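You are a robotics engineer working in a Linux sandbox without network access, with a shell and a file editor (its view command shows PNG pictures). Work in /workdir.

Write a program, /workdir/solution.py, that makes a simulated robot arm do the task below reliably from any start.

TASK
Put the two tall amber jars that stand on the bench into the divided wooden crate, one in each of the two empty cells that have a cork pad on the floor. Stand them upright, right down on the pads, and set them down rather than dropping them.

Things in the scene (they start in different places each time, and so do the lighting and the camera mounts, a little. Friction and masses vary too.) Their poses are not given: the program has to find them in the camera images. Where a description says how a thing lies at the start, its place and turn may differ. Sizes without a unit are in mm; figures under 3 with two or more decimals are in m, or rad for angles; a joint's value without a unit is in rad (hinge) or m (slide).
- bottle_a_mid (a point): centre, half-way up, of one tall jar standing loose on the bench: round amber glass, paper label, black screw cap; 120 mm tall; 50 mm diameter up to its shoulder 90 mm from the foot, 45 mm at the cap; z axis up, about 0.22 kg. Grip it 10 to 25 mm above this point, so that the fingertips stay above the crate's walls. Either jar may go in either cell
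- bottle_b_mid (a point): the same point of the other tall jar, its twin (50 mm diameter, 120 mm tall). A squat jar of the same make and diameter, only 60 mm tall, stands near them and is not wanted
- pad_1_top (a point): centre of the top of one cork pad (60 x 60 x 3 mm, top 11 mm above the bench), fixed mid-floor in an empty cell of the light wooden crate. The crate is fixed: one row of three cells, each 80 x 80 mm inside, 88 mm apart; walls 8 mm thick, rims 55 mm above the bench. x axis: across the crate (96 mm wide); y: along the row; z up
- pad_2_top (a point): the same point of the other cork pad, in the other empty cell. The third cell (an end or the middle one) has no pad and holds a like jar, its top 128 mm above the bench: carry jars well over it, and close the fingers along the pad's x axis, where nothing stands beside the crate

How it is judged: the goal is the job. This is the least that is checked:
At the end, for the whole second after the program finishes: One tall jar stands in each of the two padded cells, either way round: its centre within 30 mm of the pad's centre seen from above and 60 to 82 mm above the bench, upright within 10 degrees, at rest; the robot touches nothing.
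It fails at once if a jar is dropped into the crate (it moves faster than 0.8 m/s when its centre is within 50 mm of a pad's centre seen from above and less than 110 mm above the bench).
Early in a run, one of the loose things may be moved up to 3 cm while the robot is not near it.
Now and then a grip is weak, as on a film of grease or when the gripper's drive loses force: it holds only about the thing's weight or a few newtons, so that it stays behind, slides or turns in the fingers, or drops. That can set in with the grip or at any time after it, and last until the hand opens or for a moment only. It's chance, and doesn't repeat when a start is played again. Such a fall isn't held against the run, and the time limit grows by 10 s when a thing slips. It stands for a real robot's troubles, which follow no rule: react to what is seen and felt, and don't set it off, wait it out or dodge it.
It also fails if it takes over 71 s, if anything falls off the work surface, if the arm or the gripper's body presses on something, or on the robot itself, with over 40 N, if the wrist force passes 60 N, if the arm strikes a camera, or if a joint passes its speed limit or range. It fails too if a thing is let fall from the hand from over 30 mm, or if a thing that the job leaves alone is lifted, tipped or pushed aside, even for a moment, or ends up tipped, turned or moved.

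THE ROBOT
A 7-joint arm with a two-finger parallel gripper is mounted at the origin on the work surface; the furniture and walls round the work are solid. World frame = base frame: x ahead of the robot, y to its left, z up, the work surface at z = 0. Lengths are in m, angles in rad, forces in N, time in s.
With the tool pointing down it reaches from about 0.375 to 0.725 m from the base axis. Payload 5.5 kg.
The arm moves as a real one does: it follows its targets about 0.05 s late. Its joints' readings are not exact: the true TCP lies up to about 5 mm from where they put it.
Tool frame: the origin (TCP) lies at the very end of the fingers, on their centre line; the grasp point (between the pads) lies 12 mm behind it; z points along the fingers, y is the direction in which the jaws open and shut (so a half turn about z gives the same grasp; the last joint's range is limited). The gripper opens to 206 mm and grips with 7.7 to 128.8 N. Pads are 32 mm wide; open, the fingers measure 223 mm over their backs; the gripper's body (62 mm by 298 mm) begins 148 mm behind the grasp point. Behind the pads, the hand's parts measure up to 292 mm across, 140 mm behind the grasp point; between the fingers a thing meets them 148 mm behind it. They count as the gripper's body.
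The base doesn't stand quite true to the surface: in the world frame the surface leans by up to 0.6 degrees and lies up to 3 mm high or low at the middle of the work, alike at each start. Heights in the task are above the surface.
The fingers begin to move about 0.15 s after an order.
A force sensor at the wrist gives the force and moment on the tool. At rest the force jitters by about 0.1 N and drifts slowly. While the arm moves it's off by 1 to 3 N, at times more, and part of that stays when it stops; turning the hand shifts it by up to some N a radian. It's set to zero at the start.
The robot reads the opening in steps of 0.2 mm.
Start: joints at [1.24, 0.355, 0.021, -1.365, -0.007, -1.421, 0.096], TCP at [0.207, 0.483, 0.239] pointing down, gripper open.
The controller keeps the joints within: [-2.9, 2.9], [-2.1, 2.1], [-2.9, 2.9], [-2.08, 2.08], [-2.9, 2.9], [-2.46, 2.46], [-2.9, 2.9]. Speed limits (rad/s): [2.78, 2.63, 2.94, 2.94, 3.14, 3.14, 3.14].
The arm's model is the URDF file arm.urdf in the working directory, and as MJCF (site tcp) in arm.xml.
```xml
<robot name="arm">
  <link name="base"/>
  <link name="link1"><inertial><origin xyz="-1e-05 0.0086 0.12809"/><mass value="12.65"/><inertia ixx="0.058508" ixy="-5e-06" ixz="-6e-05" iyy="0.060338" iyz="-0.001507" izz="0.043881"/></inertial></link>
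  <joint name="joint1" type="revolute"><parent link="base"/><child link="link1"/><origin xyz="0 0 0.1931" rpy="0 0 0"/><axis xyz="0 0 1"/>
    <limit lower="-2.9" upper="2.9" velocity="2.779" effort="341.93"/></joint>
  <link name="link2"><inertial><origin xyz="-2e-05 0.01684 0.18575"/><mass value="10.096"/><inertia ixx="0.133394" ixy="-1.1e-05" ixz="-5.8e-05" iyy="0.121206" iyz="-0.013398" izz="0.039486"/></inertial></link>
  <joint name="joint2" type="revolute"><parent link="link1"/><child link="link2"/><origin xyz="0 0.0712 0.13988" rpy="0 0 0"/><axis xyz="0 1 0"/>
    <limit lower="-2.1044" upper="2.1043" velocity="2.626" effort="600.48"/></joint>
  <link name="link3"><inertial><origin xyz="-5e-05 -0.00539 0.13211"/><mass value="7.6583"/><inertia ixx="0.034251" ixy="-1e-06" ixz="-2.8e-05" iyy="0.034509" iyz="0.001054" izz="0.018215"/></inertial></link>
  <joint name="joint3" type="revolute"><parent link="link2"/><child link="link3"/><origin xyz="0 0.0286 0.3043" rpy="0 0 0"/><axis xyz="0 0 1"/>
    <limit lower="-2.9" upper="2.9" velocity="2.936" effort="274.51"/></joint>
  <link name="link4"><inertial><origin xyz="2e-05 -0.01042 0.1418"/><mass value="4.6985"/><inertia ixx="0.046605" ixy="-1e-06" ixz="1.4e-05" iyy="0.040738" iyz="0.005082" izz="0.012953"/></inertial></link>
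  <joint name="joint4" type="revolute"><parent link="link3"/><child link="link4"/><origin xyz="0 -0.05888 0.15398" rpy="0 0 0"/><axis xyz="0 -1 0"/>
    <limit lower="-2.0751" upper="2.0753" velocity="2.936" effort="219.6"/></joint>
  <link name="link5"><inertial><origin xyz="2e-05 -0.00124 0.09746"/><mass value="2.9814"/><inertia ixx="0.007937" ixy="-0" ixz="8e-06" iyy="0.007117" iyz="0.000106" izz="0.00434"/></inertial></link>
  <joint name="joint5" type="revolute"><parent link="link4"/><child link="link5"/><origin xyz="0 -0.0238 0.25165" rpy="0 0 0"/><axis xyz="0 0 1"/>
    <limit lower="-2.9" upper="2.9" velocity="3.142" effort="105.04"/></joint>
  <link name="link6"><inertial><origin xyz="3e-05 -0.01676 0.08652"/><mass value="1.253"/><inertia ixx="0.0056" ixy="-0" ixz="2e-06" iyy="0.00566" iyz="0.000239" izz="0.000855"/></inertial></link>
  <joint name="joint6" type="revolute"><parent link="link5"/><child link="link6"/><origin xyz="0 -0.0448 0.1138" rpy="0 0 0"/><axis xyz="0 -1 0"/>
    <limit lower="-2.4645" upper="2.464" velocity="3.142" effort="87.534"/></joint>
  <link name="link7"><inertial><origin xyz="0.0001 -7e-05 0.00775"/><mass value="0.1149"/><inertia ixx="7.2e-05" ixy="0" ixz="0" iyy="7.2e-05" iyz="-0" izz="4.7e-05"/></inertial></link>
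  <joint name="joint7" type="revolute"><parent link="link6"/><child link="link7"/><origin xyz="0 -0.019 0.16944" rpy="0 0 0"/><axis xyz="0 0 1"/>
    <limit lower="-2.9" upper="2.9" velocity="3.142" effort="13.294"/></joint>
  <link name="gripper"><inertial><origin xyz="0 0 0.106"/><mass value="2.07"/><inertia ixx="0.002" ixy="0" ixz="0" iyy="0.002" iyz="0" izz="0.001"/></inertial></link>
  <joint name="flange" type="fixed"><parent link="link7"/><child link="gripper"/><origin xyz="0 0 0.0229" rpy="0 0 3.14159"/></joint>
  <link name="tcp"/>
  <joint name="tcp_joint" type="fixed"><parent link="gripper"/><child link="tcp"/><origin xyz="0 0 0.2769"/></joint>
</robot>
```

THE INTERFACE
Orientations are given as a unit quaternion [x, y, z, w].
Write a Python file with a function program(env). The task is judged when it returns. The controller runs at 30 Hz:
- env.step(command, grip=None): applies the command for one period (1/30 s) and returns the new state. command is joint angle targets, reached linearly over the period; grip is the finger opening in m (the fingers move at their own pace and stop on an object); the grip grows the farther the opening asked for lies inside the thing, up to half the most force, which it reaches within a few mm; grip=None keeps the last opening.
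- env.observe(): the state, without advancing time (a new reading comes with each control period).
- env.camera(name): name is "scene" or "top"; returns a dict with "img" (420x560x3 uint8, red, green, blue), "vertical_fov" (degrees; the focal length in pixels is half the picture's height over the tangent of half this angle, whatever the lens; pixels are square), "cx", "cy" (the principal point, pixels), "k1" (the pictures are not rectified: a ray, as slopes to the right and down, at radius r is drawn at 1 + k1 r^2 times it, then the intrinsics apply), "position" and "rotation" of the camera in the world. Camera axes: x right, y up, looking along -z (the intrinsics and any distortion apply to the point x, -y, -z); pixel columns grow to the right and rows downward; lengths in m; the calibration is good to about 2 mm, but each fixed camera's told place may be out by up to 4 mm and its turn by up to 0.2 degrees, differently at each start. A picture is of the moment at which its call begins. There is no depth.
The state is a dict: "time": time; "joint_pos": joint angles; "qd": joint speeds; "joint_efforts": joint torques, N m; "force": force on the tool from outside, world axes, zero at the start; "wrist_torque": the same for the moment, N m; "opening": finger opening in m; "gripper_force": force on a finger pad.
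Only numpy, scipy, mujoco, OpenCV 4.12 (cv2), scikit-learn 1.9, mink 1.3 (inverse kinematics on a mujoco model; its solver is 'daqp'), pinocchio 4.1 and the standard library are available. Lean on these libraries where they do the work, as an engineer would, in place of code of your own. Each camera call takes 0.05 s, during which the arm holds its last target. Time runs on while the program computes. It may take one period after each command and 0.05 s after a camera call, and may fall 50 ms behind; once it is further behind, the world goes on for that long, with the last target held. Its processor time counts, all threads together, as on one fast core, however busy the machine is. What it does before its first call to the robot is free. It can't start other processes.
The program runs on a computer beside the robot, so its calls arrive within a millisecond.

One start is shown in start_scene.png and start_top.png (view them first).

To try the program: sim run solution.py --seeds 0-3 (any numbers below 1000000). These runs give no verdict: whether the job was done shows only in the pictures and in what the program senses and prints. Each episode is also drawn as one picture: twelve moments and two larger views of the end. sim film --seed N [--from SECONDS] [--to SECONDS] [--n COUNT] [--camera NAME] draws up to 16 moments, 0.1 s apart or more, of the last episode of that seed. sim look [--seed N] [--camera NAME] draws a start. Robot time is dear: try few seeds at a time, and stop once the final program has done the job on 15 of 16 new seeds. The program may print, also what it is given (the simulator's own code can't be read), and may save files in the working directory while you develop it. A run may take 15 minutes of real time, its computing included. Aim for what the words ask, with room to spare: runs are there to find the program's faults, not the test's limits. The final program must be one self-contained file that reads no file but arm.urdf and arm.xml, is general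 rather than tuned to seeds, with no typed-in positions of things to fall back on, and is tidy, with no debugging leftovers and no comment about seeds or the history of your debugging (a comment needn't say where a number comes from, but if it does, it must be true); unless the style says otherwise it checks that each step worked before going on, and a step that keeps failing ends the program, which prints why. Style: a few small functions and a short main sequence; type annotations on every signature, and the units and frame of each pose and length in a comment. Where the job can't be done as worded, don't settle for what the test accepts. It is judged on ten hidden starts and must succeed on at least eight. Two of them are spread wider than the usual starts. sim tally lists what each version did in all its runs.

View /workdir/start_scene.png

View /workdir/start_top.png

```bash
cd /workdir; ls -la; cat arm.xml; sim --help; nproc
```

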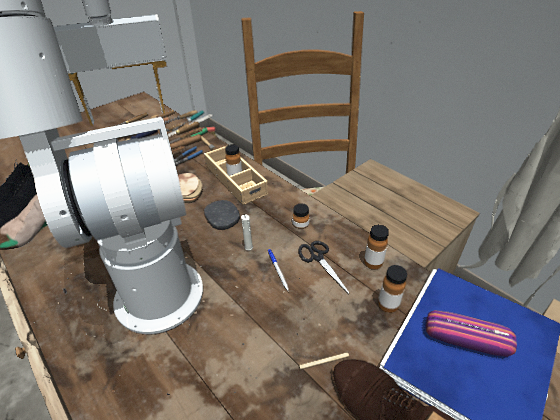

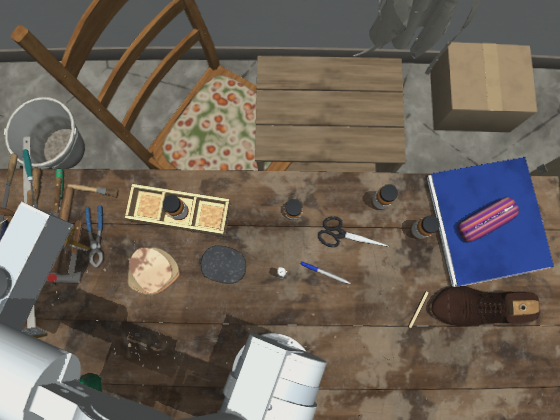

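```text
total 736
drwxr-xr-x  3 agent agent   4096 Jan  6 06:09 .
drwxr-xr-x 23 root  root    4096 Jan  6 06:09 ..
-rw-r--r--  1 agent agent   3490 Jan  1  1970 arm.urdf
-rw-r--r--  1 agent agent   2423 Jan  1  1970 arm.xml
drwxr-xr-x  2 agent agent   4096 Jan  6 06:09 pics
-rw-r--r--  1 agent agent 406612 Jan  1  1970 start_scene.png
-rw-r--r--  1 agent agent 321770 Jan  1  1970 start_top.png
<mujoco model="arm">
  <compiler angle="radian" eulerseq="XYZ"/>
  <worldbody>
    <body name="link1" pos="0 0 0.1931" euler="0 0 0">
      <joint name="joint1" axis="0 0 1" range="-2.9 2.9" armature="19.3"/>
      <inertial pos="-1e-05 0.0086 0.12809" mass="12.65" fullinertia="0.058508 0.060338 0.043881 -5e-06 -6e-05 -0.001507"/>
      <body name="link2" pos="0 0.0712 0.13988" euler="0 0 0">
        <joint name="joint2" axis="0 1 0" range="-2.1044 2.1043" armature="34.1"/>
        <inertial pos="-2e-05 0.01684 0.18575" mass="10.096" fullinertia="0.133394 0.121206 0.039486 -1.1e-05 -5.8e-05 -0.013398"/>
        <body name="link3" pos="0 0.0286 0.3043" euler="0 0 0">
          <joint name="joint3" axis="0 0 1" range="-2.9 2.9" armature="11.2"/>
          <inertial pos="-5e-05 -0.00539 0.13211" mass="7.6583" fullinertia="0.034251 0.034509 0.018215 -1e-06 -2.8e-05 0.001054"/>
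          <body name="link4" pos="0 -0.05888 0.15398" euler="0 0 0">
            <joint name="joint4" axis="0 -1 0" range="-2.0751 2.0753" armature="10.8"/>
            <inertial pos="2e-05 -0.01042 0.1418" mass="4.6985" fullinertia="0.046605 0.040738 0.012953 -1e-06 1.4e-05 0.005082"/>
            <body name="link5" pos="0 -0.0238 0.25165" euler="0 0 0">
              <joint name="joint5" axis="0 0 1" range="-2.9 2.9" armature="1.38"/>
              <inertial pos="2e-05 -0.00124 0.09746" mass="2.9814" fullinertia="0.007937 0.007117 0.00434 -0 8e-06 0.000106"/>
              <body name="link6" pos="0 -0.0448 0.1138" euler="0 0 0">
                <joint name="joint6" axis="0 -1 0" range="-2.4645 2.464" armature="0.976"/>
                <inertial pos="3e-05 -0.01676 0.08652" mass="1.253" fullinertia="0.0056 0.00566 0.000855 -0 2e-06 0.000239"/>
                <body name="link7" pos="0 -0.019 0.16944" euler="0 0 0">
                  <joint name="joint7" axis="0 0 1" range="-2.9 2.9" armature="0.0776"/>
                  <inertial pos="0.0001 -7e-05 0.00775" mass="0.1149" fullinertia="7.2e-05 7.2e-05 4.7e-05 0 0 -0"/>
                  <body name="gripper" pos="0 0 0.0229" euler="0 0 3.14159">
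                    <inertial pos="0 0 0.106" mass="2.07" diaginertia="0.002 0.002 0.001"/>
                    <site name="tcp" pos="0 0 0.2769"/>
                  </body>
                </body>
              </body>
            </body>
          </body>
        </body>
      </body>
    </body>
  </worldbody>
</mujoco>usage: sim [-h] {run,look,film,tally} ...

positional arguments:
  {run,look,film,tally}

options:
  -h, --help            show this help message and exit
4
```

```bash
cd /workdir; sim run --help; sim look --help; sim film --help; sim tally; for s in 0 1 2; do sim look --seed $s --camera top; done; ls pics
```

```text
usage: sim run [-h] [--seeds SEEDS] [--film] program

positional arguments:
  program

options:
  -h, --help     show this help message and exit
  --seeds SEEDS
  --film
usage: sim look [-h] [--seed SEED] [--camera CAMERA]

options:
  -h, --help       show this help message and exit
  --seed SEED
  --camera CAMERA
usage: sim film [-h] [--seed SEED] [--from START] [--to STOP] [--n N]
                [--camera CAMERA]

options:
  -h, --help       show this help message and exit
  --seed SEED
  --from START
  --to STOP
  --n N
  --camera CAMERA
no runs yet
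picture: /workdir/pics/look_1.png
picture: /workdir/pics/look_2.png
picture: /workdir/pics/look_3.png
look_1.png
look_2.png
look_3.png
```

```bash
cd /workdir; mkdir -p dev/data; cat > dev/capture.py <<'E'
import pickle, hashlib
def program(env):
    d={n:env.camera(n) for n in ("top","scene")}
    d["state"]=env.observe()
    h=hashlib.md5(d["top"]["img"].tobytes()).hexdigest()[:6]
    pickle.dump(d,open(f"/workdir/dev/data/{h}.pkl","wb"))
    print(h)
    for n in ("top","scene"): print({k:v for k,v in d[n].items() if k!="img"})
    print(d["state"])
E
time sim run dev/capture.py --seeds 0-11; ls dev/data
```

View /workdir/pics/look_1.png

```text
seed 0: ran (1.4 s)
  peaks (forces smoothed over 0.04 s; joint_speed as a share of its limit): {'wrist_N': 0.08, 'joint_speed': 0.0}
  printed:
    576395
    {'vertical_fov': 45.81483441504023, 'cx': 278.2092256704686, 'cy': 214.5596490524127, 'k1': -0.10111068572195736, 'position': array([ 2.08041193e-01, -8.45099433e-04,  1.36811742e+00]), 'rotation': array([ 0.05835548, -0.05857622, -0.70324409,  0.70612408])}
    {'vertical_fov': 58.26729284831305, 'cx': 282.6506401421174, 'cy': 206.61185056934363, 'k1': -0.0462983769193655, 'position': array([-0.14354803, -0.65191416,  0.76125356]), 'rotation': array([ 0.39888544, -0.14085269, -0.33417236,  0.84224685])}
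    {'time': 0.1, 'joint_pos': array([ 1.24051716,  0.35518627,  0.02125756, -1.36591797, -0.0073084 ,
           -1.42149477,  0.09551424]), 'qd': array([ 2.24622575e-03,  1.94432582e-03, -3.31107846e-03, -4.08121603e-06,
            3.56814368e-03, -1.45376800e-03, -7.51309783e-04]), 'joint_efforts': array([-3.35620259e-01, -6.42196925e+01, -3.75979224e+00,  3.88058841e+01,
           -2.18119901e+00,  4.50338359e-02,  1.71317785e-02]), 'force': array([-0.00163021, -0.05336138,  0.01482889]), 'wrist_torque': array([-0.00345904, -0.01004152, -0.01054741]), 'gripper_force': 0.0, 'opening': 0.2056}
seed 1: ran (1.4 s)
  peaks (forces smoothed over 0.04 s; joint_speed as a share of its limit): {'wrist_N': 0.08, 'joint_speed': 0.0}
  printed:
    486e2c
    {'vertical_fov': 45.81483441504023, 'cx': 278.2092256704686, 'cy': 214.5596490524127, 'k1': -0.10111068572195736, 'position': array([ 0.21027709, -0.0122856 ,  1.36519107]), 'rotation': array([-0.04802759,  0.05149343,  0.7119938 , -0.69864627])}
    {'vertical_fov': 58.26729284831305, 'cx': 282.6506401421174, 'cy': 206.61185056934363, 'k1': -0.0462983769193655, 'position': array([-0.1282204 , -0.63412145,  0.76579602]), 'rotation': array([ 0.39841144, -0.15013302, -0.3270704 ,  0.84365476])}
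    {'time': 0.1, 'joint_pos': array([ 1.240531  ,  0.35519871,  0.0212564 , -1.3659482 , -0.0073055 ,
           -1.42148029,  0.09548826]), 'qd': array([ 0.00172365, -0.00166963,  0.00120296, -0.00010189, -0.00133024,
            0.00044276, -0.00144275]), 'joint_efforts': array([-3.30593593e-01, -6.42112725e+01, -3.77190860e+00,  3.87877972e+01,
           -2.16635696e+00,  4.30485580e-02, -2.68993207e-02]), 'force': array([ 0.09163961, -0.01651894,  0.01134894]), 'wrist_torque': array([ 0.0091815 , -0.00240361, -0.00055575]), 'gripper_force': 0.0, 'opening': 0.2056}
seed 2: ran (1.4 s)
  peaks (forces smoothed over 0.04 s; joint_speed as a share of its limit): {'wrist_N': 0.08, 'joint_speed': 0.0}
  printed:
    9238f0
    {'vertical_fov': 45.81483441504023, 'cx': 278.2092256704686, 'cy': 214.5596490524127, 'k1': -0.10111068572195736, 'position': array([ 0.19492289, -0.01890005,  1.39188761]), 'rotation': array([-0.05878232,  0.05427184,  0.71516331, -0.69436349])}
    {'vertical_fov': 58.26729284831305, 'cx': 282.6506401421174, 'cy': 206.61185056934363, 'k1': -0.0462983769193655, 'position': array([-0.14752163, -0.65384398,  0.77184439]), 'rotation': array([ 0.39346791, -0.14961572, -0.32361699,  0.84739022])}
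    {'time': 0.1, 'joint_pos': array([ 1.24045862,  0.35516493,  0.0212349 , -1.36592941, -0.00731642,
           -1.42149534,  0.09550954]), 'qd': array([ 0.00269912,  0.00267227,  0.00222363, -0.00062783, -0.00482638,
            0.00065228,  0.00074164]), 'joint_efforts': array([-3.23176935e-01, -6.42192548e+01, -3.77781856e+00,  3.87882868e+01,
           -2.15527358e+00,  1.79204662e-02, -1.09414608e-02]), 'force': array([ 0.0365058 , -0.03139661, -0.08821755]), 'wrist_torque': array([ 0.00670823,  0.00534479, -0.00487651]), 'gripper_force': 0.0, 'opening': 0.2056}
seed 3: ran (1.4 s)
  peaks (forces smoothed over 0.04 s; joint_speed as a share of its limit): {'wrist_N': 0.08, 'joint_speed': 0.0}
  printed:
    c2db91
    {'vertical_fov': 45.81483441504023, 'cx': 278.2092256704686, 'cy': 214.5596490524127, 'k1': -0.10111068572195736, 'position': array([ 0.21038351, -0.01944252,  1.3871517 ]), 'rotation': array([-0.05459546,  0.05000278,  0.70974597, -0.70055672])}
    {'vertical_fov': 58.26729284831305, 'cx': 282.6506401421174, 'cy': 206.61185056934363, 'k1': -0.0462983769193655, 'position': array([-0.13859983, -0.64262667,  0.77594062]), 'rotation': array([ 0.39735089, -0.1517685 , -0.30520561,  0.85201416])}
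    {'time': 0.1, 'joint_pos': array([ 1.24049608,  0.35518898,  0.02126168, -1.36593558, -0.00733467,
           -1.42150829,  0.09549647]), 'qd': array([-0.00017867,  0.00131207,  0.00035413,  0.00216898, -0.00350798,
           -0.00183931, -0.00100811]), 'joint_efforts': array([-3.30280588e-01, -6.42335818e+01, -3.77313511e+00,  3.87641720e+01,
           -2.18402037e+00,  3.01637678e-02,  7.22036941e-03]), 'force': array([-0.03621043, -0.01324382, -0.03319716]), 'wrist_torque': array([-0.00951872, -0.00894455, -0.00483939]), 'gripper_force': 0.0, 'opening': 0.2056}
seed 4: ran (1.4 s)
  peaks (forces smoothed over 0.04 s; joint_speed as a share of its limit): {'wrist_N': 0.08, 'joint_speed': 0.0}
  printed:
    c7a9ff
    {'vertical_fov': 45.81483441504023, 'cx': 278.2092256704686, 'cy': 214.5596490524127, 'k1': -0.10111068572195736, 'position': array([ 0.21204495, -0.0137841 ,  1.36265188]), 'rotation': array([-0.05739951,  0.06083073,  0.71548929, -0.6935993 ])}
    {'vertical_fov': 58.26729284831305, 'cx': 282.6506401421174, 'cy': 206.61185056934363, 'k1': -0.0462983769193655, 'position': array([-0.13185147, -0.63122777,  0.78568409]), 'rotation': array([ 0.38459849, -0.14798834, -0.32843597,  0.84989015])}
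    {'time': 0.1, 'joint_pos': array([ 1.24051102,  0.35519024,  0.02127083, -1.36591278, -0.00732351,
           -1.42151529,  0.09553669]), 'qd': array([ 3.51388718e-05,  1.01584598e-03, -5.96661884e-04,  1.82701280e-03,
           -1.65443920e-03, -1.63788629e-03, -2.14694055e-03]), 'joint_efforts': array([-3.22226874e-01, -6.42198044e+01, -3.76662571e+00,  3.88071400e+01,
           -2.16711493e+00,  3.18927975e-02, -7.18781885e-03]), 'force': array([-0.0408776 , -0.01613506, -0.008309  ]), 'wrist_torque': array([0.00152277, 0.0041424 , 0.00276472]), 'gripper_force': 0.0, 'opening': 0.2056}
seed 5: ran (1.4 s)
  peaks (forces smoothed over 0.04 s; joint_speed as a share of its limit): {'wrist_N': 0.08, 'joint_speed': 0.0}
  printed:
    c66248
    {'vertical_fov': 45.81483441504023, 'cx': 278.2092256704686, 'cy': 214.5596490524127, 'k1': -0.10111068572195736, 'position': array([ 0.18597633, -0.01328845,  1.392198  ]), 'rotation': array([-0.06064976,  0.06114551,  0.71092616, -0.69797337])}
    {'vertical_fov': 58.26729284831305, 'cx': 282.6506401421174, 'cy': 206.61185056934363, 'k1': -0.0462983769193655, 'position': array([-0.13758962, -0.62552231,  0.7633701 ]), 'rotation': array([ 0.40565395, -0.15377485, -0.33600143,  0.83600311])}
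    {'time': 0.1, 'joint_pos': array([ 1.24052119,  0.35514334,  0.02126869, -1.36594377, -0.00735946,
           -1.42149179,  0.09549136]), 'qd': array([-0.00190565, -0.00431914, -0.00375131,  0.00205849, -0.00111116,
           -0.00397639,  0.0013074 ]), 'joint_efforts': array([-3.31888554e-01, -6.42126899e+01, -3.76693046e+00,  3.87991232e+01,
           -2.18986640e+00,  2.75092025e-02,  1.51187206e-02]), 'force': array([ 0.04079945,  0.02070458, -0.0427161 ]), 'wrist_torque': array([-1.74060588e-03,  9.14482067e-05,  9.01000834e-03]), 'gripper_force': 0.0, 'opening': 0.2056}
seed 6: ran (1.4 s)
  peaks (forces smoothed over 0.04 s; joint_speed as a share of its limit): {'wrist_N': 0.08, 'joint_speed': 0.0}
  printed:
    6ee6c1
    {'vertical_fov': 45.81483441504023, 'cx': 278.2092256704686, 'cy': 214.5596490524127, 'k1': -0.10111068572195736, 'position': array([ 0.19463804, -0.03251036,  1.39159079]), 'rotation': array([ 0.05739055, -0.05332637, -0.69694441,  0.71283316])}
    {'vertical_fov': 58.26729284831305, 'cx': 282.6506401421174, 'cy': 206.61185056934363, 'k1': -0.0462983769193655, 'position': array([-0.12617036, -0.62577037,  0.78684997]), 'rotation': array([ 0.39441072, -0.14478249, -0.33492451,  0.84338828])}
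    {'time': 0.1, 'joint_pos': array([ 1.24049745,  0.35518218,  0.02128927, -1.3659129 , -0.00734619,
           -1.42151338,  0.09550349]), 'qd': array([-2.07655551e-03, -7.42680200e-04,  5.20486997e-05, -2.51701228e-03,
           -1.45159448e-03, -6.21605537e-04,  2.23551503e-04]), 'joint_efforts': array([-3.32984957e-01, -6.42198220e+01, -3.77999373e+00,  3.87751969e+01,
           -2.17766935e+00,  4.96498839e-02,  2.34914359e-03]), 'force': array([-0.02154053, -0.05978642,  0.02678733]), 'wrist_torque': array([-0.00683454,  0.00116811,  0.000651  ]), 'gripper_force': 0.0, 'opening': 0.2056}
seed 7: ran (1.4 s)
  peaks (forces smoothed over 0.04 s; joint_speed as a share of its limit): {'wrist_N': 0.08, 'joint_speed': 0.0}
  printed:
    ecd8d7
    {'vertical_fov': 45.81483441504023, 'cx': 278.2092256704686, 'cy': 214.5596490524127, 'k1': -0.10111068572195736, 'position': array([ 0.2120818 , -0.0022964 ,  1.36140313]), 'rotation': array([-0.04322919,  0.06055898,  0.71029385, -0.69996178])}
    {'vertical_fov': 58.26729284831305, 'cx': 282.6506401421174, 'cy': 206.61185056934363, 'k1': -0.0462983769193655, 'position': array([-0.15695156, -0.646894  ,  0.75953798]), 'rotation': array([ 0.40680616, -0.15676477, -0.34072053,  0.83297244])}
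    {'time': 0.1, 'joint_pos': array([ 1.24044671,  0.3551895 ,  0.02124302, -1.36593241, -0.00731731,
           -1.42150185,  0.09549853]), 'qd': array([-0.00127317,  0.00270354, -0.00189855, -0.0017568 , -0.0012839 ,
            0.00013053,  0.00229497]), 'joint_efforts': array([-3.29272365e-01, -6.42108200e+01, -3.77190272e+00,  3.87948059e+01,
           -2.17531461e+00,  3.15683849e-02,  6.91550406e-06]), 'force': array([ 0.06093731, -0.0352487 , -0.05087152]), 'wrist_torque': array([-0.00536471, -0.00339817,  0.00311832]), 'gripper_force': 0.0, 'opening': 0.2056}
seed 8: ran (1.4 s)
  peaks (forces smoothed over 0.04 s; joint_speed as a share of its limit): {'wrist_N': 0.08, 'joint_speed': 0.0}
  printed:
    d55089
    {'vertical_fov': 45.81483441504023, 'cx': 278.2092256704686, 'cy': 214.5596490524127, 'k1': -0.10111068572195736, 'position': array([ 0.18484404, -0.00586336,  1.38210912]), 'rotation': array([-0.0586052 ,  0.06583358,  0.71387533, -0.69470381])}
    {'vertical_fov': 58.26729284831305, 'cx': 282.6506401421174, 'cy': 206.61185056934363, 'k1': -0.0462983769193655, 'position': array([-0.15946781, -0.63368659,  0.78285455]), 'rotation': array([ 0.39642189, -0.16340365, -0.33194044,  0.84021692])}
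    {'time': 0.1, 'joint_pos': array([ 1.24049415,  0.35516001,  0.02125102, -1.36592564, -0.00733507,
           -1.42151572,  0.09553928]), 'qd': array([ 0.00097579, -0.00014075, -0.00105487, -0.0001663 , -0.00183798,
           -0.00180373,  0.0003198 ]), 'joint_efforts': array([-3.15349524e-01, -6.42076151e+01, -3.75463793e+00,  3.87917516e+01,
           -2.18078456e+00,  3.68535868e-02, -3.68008441e-03]), 'force': array([-0.04798474, -0.10210439, -0.04606987]), 'wrist_torque': array([-3.24821827e-06,  6.14591540e-03,  5.44241082e-03]), 'gripper_force': 0.0, 'opening': 0.2056}
seed 9: ran (1.4 s)
  peaks (forces smoothed over 0.04 s; joint_speed as a share of its limit): {'wrist_N': 0.08, 'joint_speed': 0.0}
  printed:
    d5284a
    {'vertical_fov': 45.81483441504023, 'cx': 278.2092256704686, 'cy': 214.5596490524127, 'k1': -0.10111068572195736, 'position': array([ 0.18229234, -0.01918766,  1.38817899]), 'rotation': array([ 0.06712715, -0.05679759, -0.70097225,  0.70774705])}
    {'vertical_fov': 58.26729284831305, 'cx': 282.6506401421174, 'cy': 206.61185056934363, 'k1': -0.0462983769193655, 'position': array([-0.14577957, -0.62082689,  0.76284024]), 'rotation': array([ 0.39474908, -0.15226951, -0.3351684 ,  0.84181311])}
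    {'time': 0.1, 'joint_pos': array([ 1.24049397,  0.35518133,  0.02128084, -1.36594602, -0.00733651,
           -1.42148423,  0.09551812]), 'qd': array([ 0.00062601, -0.00151874, -0.00080137,  0.00251743,  0.00138373,
           -0.0004823 ,  0.00289084]), 'joint_efforts': array([-3.07830961e-01, -6.42179880e+01, -3.78053041e+00,  3.87669049e+01,
           -2.16698684e+00,  2.01283048e-02, -2.63610923e-04]), 'force': array([ 0.05022839, -0.01272303, -0.02835014]), 'wrist_torque': array([ 0.00012279, -0.00122134, -0.01144756]), 'gripper_force': 0.0, 'opening': 0.2056}
seed 10: ran (1.4 s)
  peaks (forces smoothed over 0.04 s; joint_speed as a share of its limit): {'wrist_N': 0.08, 'joint_speed': 0.0}
  printed:
    b2d8e7
    {'vertical_fov': 45.81483441504023, 'cx': 278.2092256704686, 'cy': 214.5596490524127, 'k1': -0.10111068572195736, 'position': array([ 0.19845097, -0.01582398,  1.3951994 ]), 'rotation': array([-0.05187513,  0.06009532,  0.7146182 , -0.69499522])}
    {'vertical_fov': 58.26729284831305, 'cx': 282.6506401421174, 'cy': 206.61185056934363, 'k1': -0.0462983769193655, 'position': array([-0.15668831, -0.63257174,  0.76076283]), 'rotation': array([ 0.39580741, -0.16309287, -0.32483046,  0.84334002])}
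    {'time': 0.1, 'joint_pos': array([ 1.24051056,  0.35515617,  0.02125787, -1.36591223, -0.00734018,
           -1.42153173,  0.09550284]), 'qd': array([-0.00043482,  0.00192813,  0.0009473 , -0.00198506, -0.00093345,
           -0.00115199, -0.0018246 ]), 'joint_efforts': array([-3.30647385e-01, -6.42060590e+01, -3.76518989e+00,  3.87888263e+01,
           -2.16484044e+00,  5.33944283e-02, -1.92040042e-02]), 'force': array([ 0.05544665,  0.00862851, -0.01663036]), 'wrist_torque': array([ 0.00257451,  0.00183392, -0.00521286]), 'gripper_force': 0.0, 'opening': 0.2056}
seed 11: ran (1.4 s)
  peaks (forces smoothed over 0.04 s; joint_speed as a share of its limit): {'wrist_N': 0.08, 'joint_speed': 0.0}
  printed:
    956cbc
    {'vertical_fov': 45.81483441504023, 'cx': 278.2092256704686, 'cy': 214.5596490524127, 'k1': -0.10111068572195736, 'position': array([ 0.18784297, -0.014674  ,  1.36240587]), 'rotation': array([ 0.06532419, -0.06402176, -0.70082908,  0.70744086])}
    {'vertical_fov': 58.26729284831305, 'cx': 282.6506401421174, 'cy': 206.61185056934363, 'k1': -0.0462983769193655, 'position': array([-0.15577287, -0.62875033,  0.78379544]), 'rotation': array([ 0.39263538, -0.15284411, -0.3172608 ,  0.84960092])}
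    {'time': 0.1, 'joint_pos': array([ 1.24050705,  0.35516151,  0.0212474 , -1.36589091, -0.00733913,
           -1.42151622,  0.09553124]), 'qd': array([ 0.000997  , -0.00090975, -0.00210392, -0.00159233,  0.00057506,
            0.00358776,  0.0005734 ]), 'joint_efforts': array([-3.43839221e-01, -6.42322874e+01, -3.76384410e+00,  3.87781933e+01,
           -2.17928317e+00,  3.17239635e-02, -1.45080992e-02]), 'force': array([-0.01527299, -0.01443723, -0.0714201 ]), 'wrist_torque': array([ 0.00089949, -0.00878231,  0.00262894]), 'gripper_force': 0.0, 'opening': 0.2056}
12 run
486e2c.pkl
576395.pkl
6ee6c1.pkl
9238f0.pkl
956cbc.pkl
b2d8e7.pkl
c2db91.pkl
c66248.pkl
c7a9ff.pkl
d5284a.pkl
d55089.pkl
ecd8d7.pkl

real	0m33.076s
user	0m0.051s
sys	0m0.036s
```

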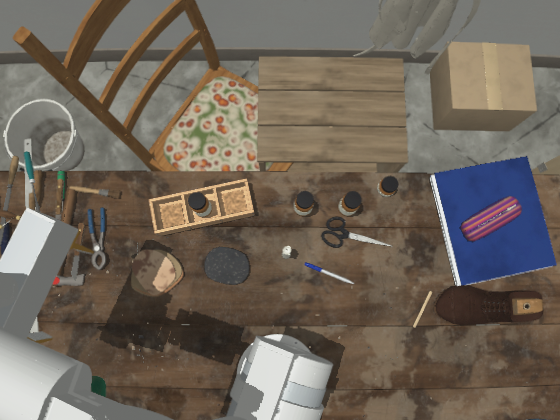

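```bash
cd /workdir/dev; i=0; for h in 576395 486e2c 9238f0 c2db91 c7a9ff c66248 6ee6c1 ecd8d7 d55089 d5284a b2d8e7 956cbc; do mv data/$h.pkl data/s$i.pkl; i=$((i+1)); done
cat > mont.py <<'E'
import pickle,cv2,numpy as np
D=[pickle.load(open(f"data/s{i}.pkl","rb")) for i in range(12)]
def m(n,sl,z,c):
    t=[cv2.resize(d[n]["img"][sl][...,::-1],None,fx=z,fy=z,interpolation=cv2.INTER_CUBIC) for d in D]
    cv2.imwrite(f"m_{n}.png",np.vstack([np.hstack(t[i:i+c]) for i in range(0,12,c)]))
m("top",np.s_[150:300,90:470],2.2,2)
m("scene",np.s_[120:340,170:450],2,3)
E
python3 mont.py
```

View /workdir/dev/m_top.png

View /workdir/dev/m_scene.png

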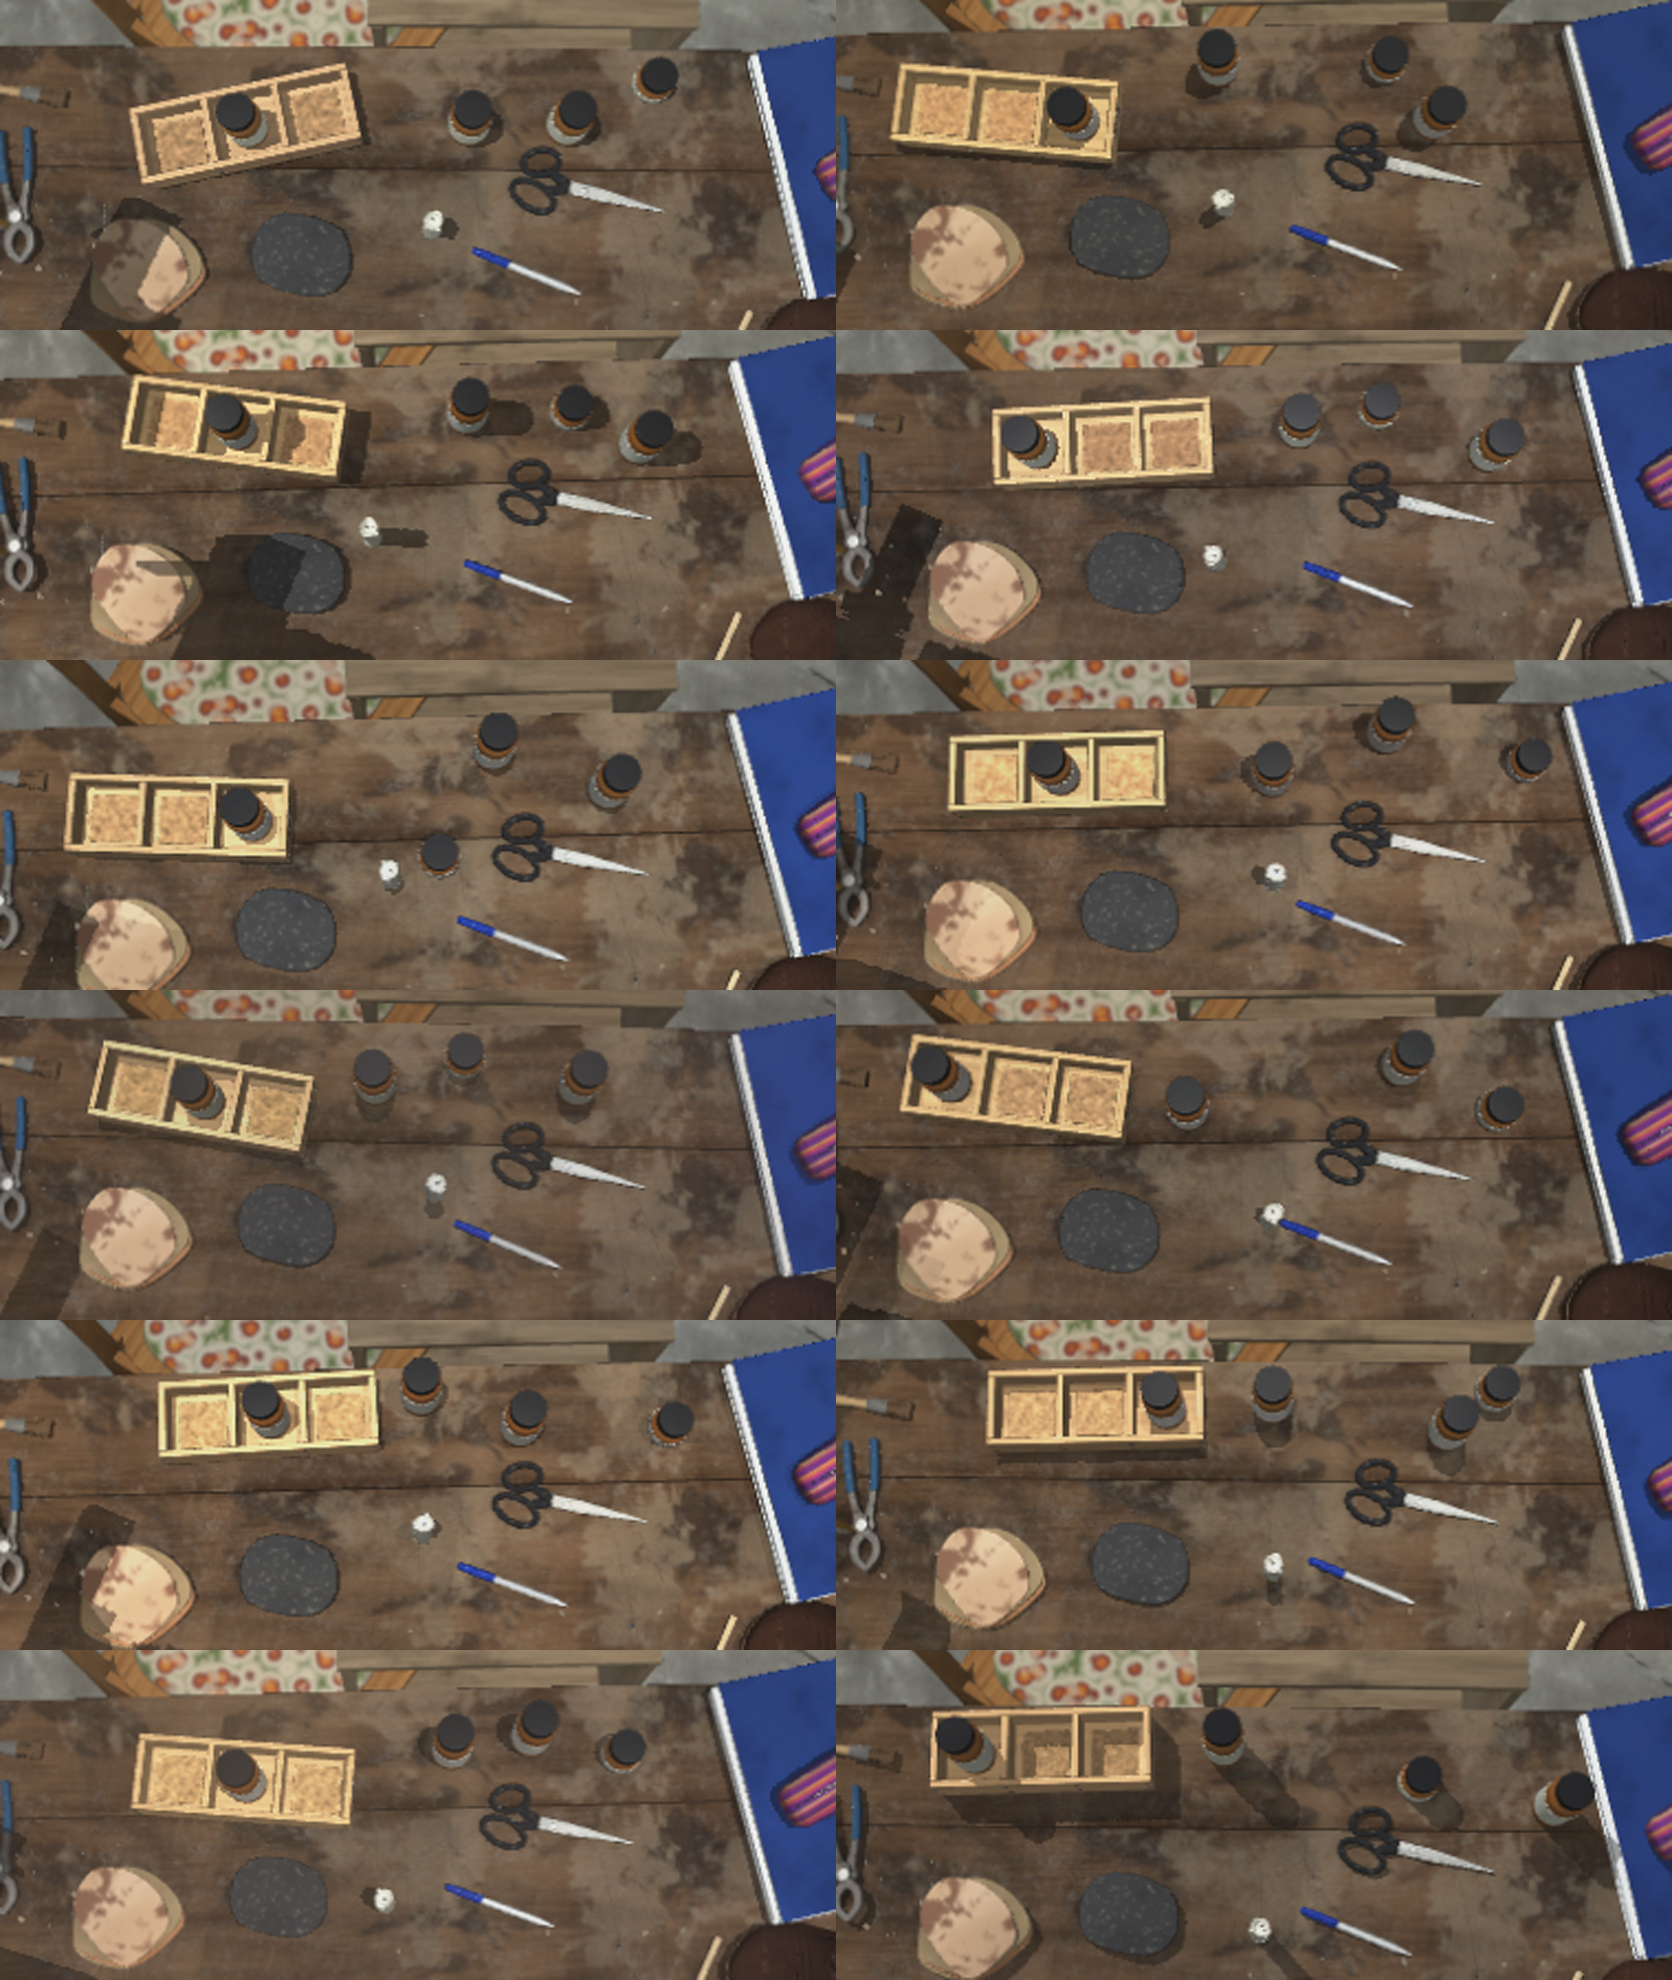

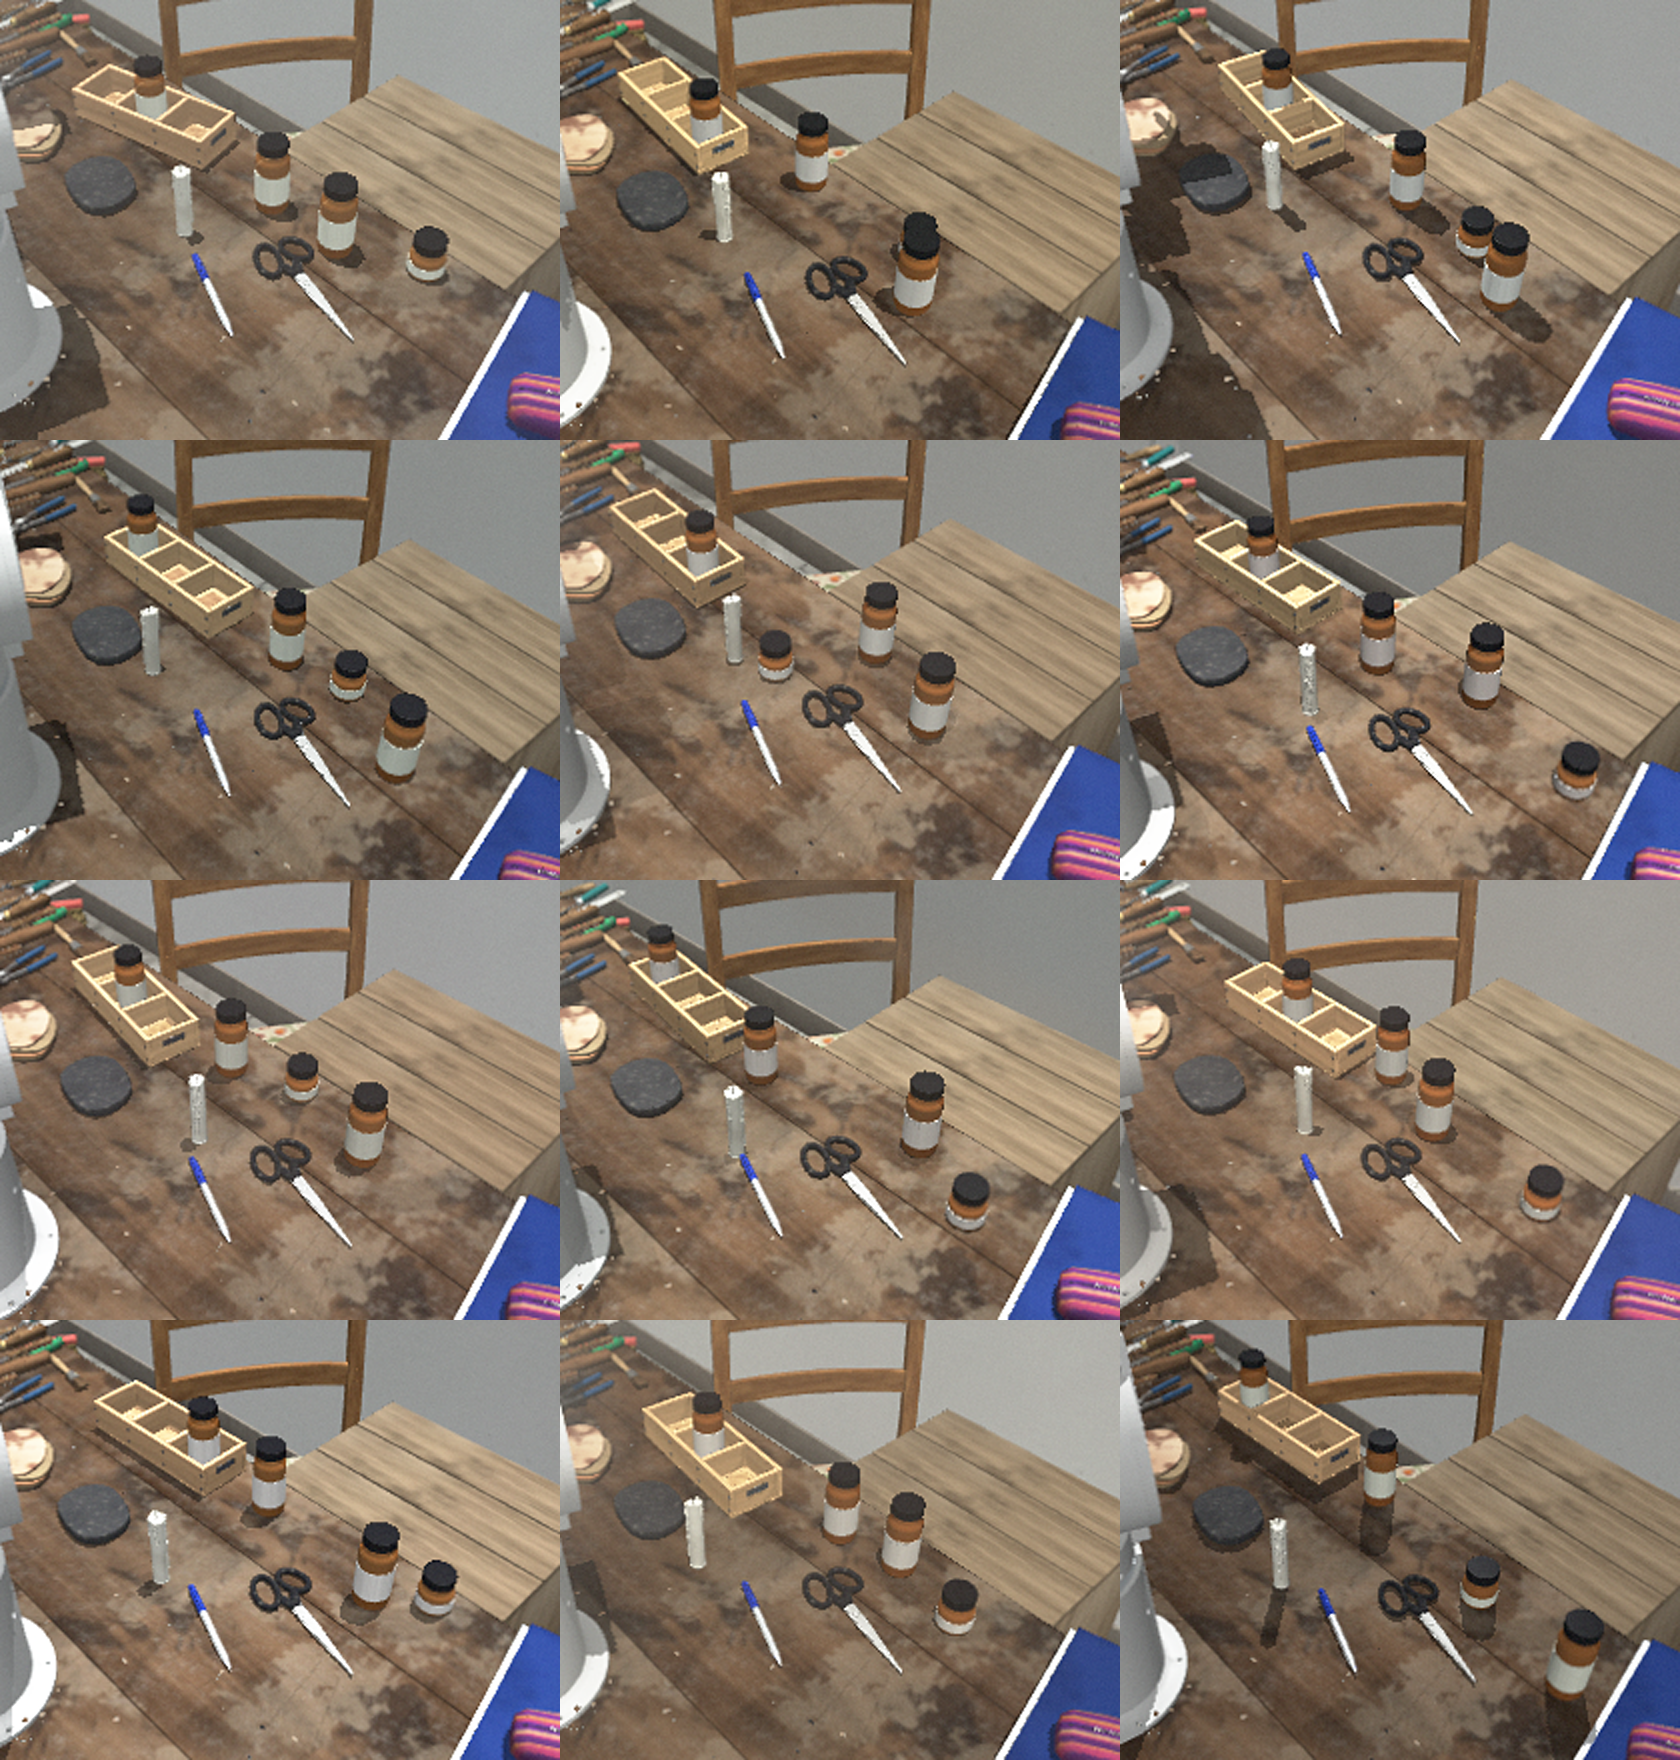

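```bash
cd /workdir/dev; cat > z.py <<'E'
import pickle,cv2,numpy as np
D=[pickle.load(open(f"data/s{i}.pkl","rb")) for i in range(12)]
def c(i,n,r,cc,h=80,w=130): return cv2.resize(D[i][n]["img"][r:r+h,cc:cc+w,::-1],None,fx=6,fy=6,interpolation=cv2.INTER_NEAREST)
cv2.imwrite("z.png",np.vstack([np.hstack([c(0,"scene",185,285),c(0,"top",165,280)]),np.hstack([c(3,"scene",195,295),c(3,"top",160,280)]),np.hstack([c(11,"scene",130,200),c(11,"top",160,125)])]))
E
python3 z.py; python3 -c "import mujoco,mink,cv2,sklearn;print(mujoco.__version__)"
```

View /workdir/dev/z.png

```text
3.10.0
```

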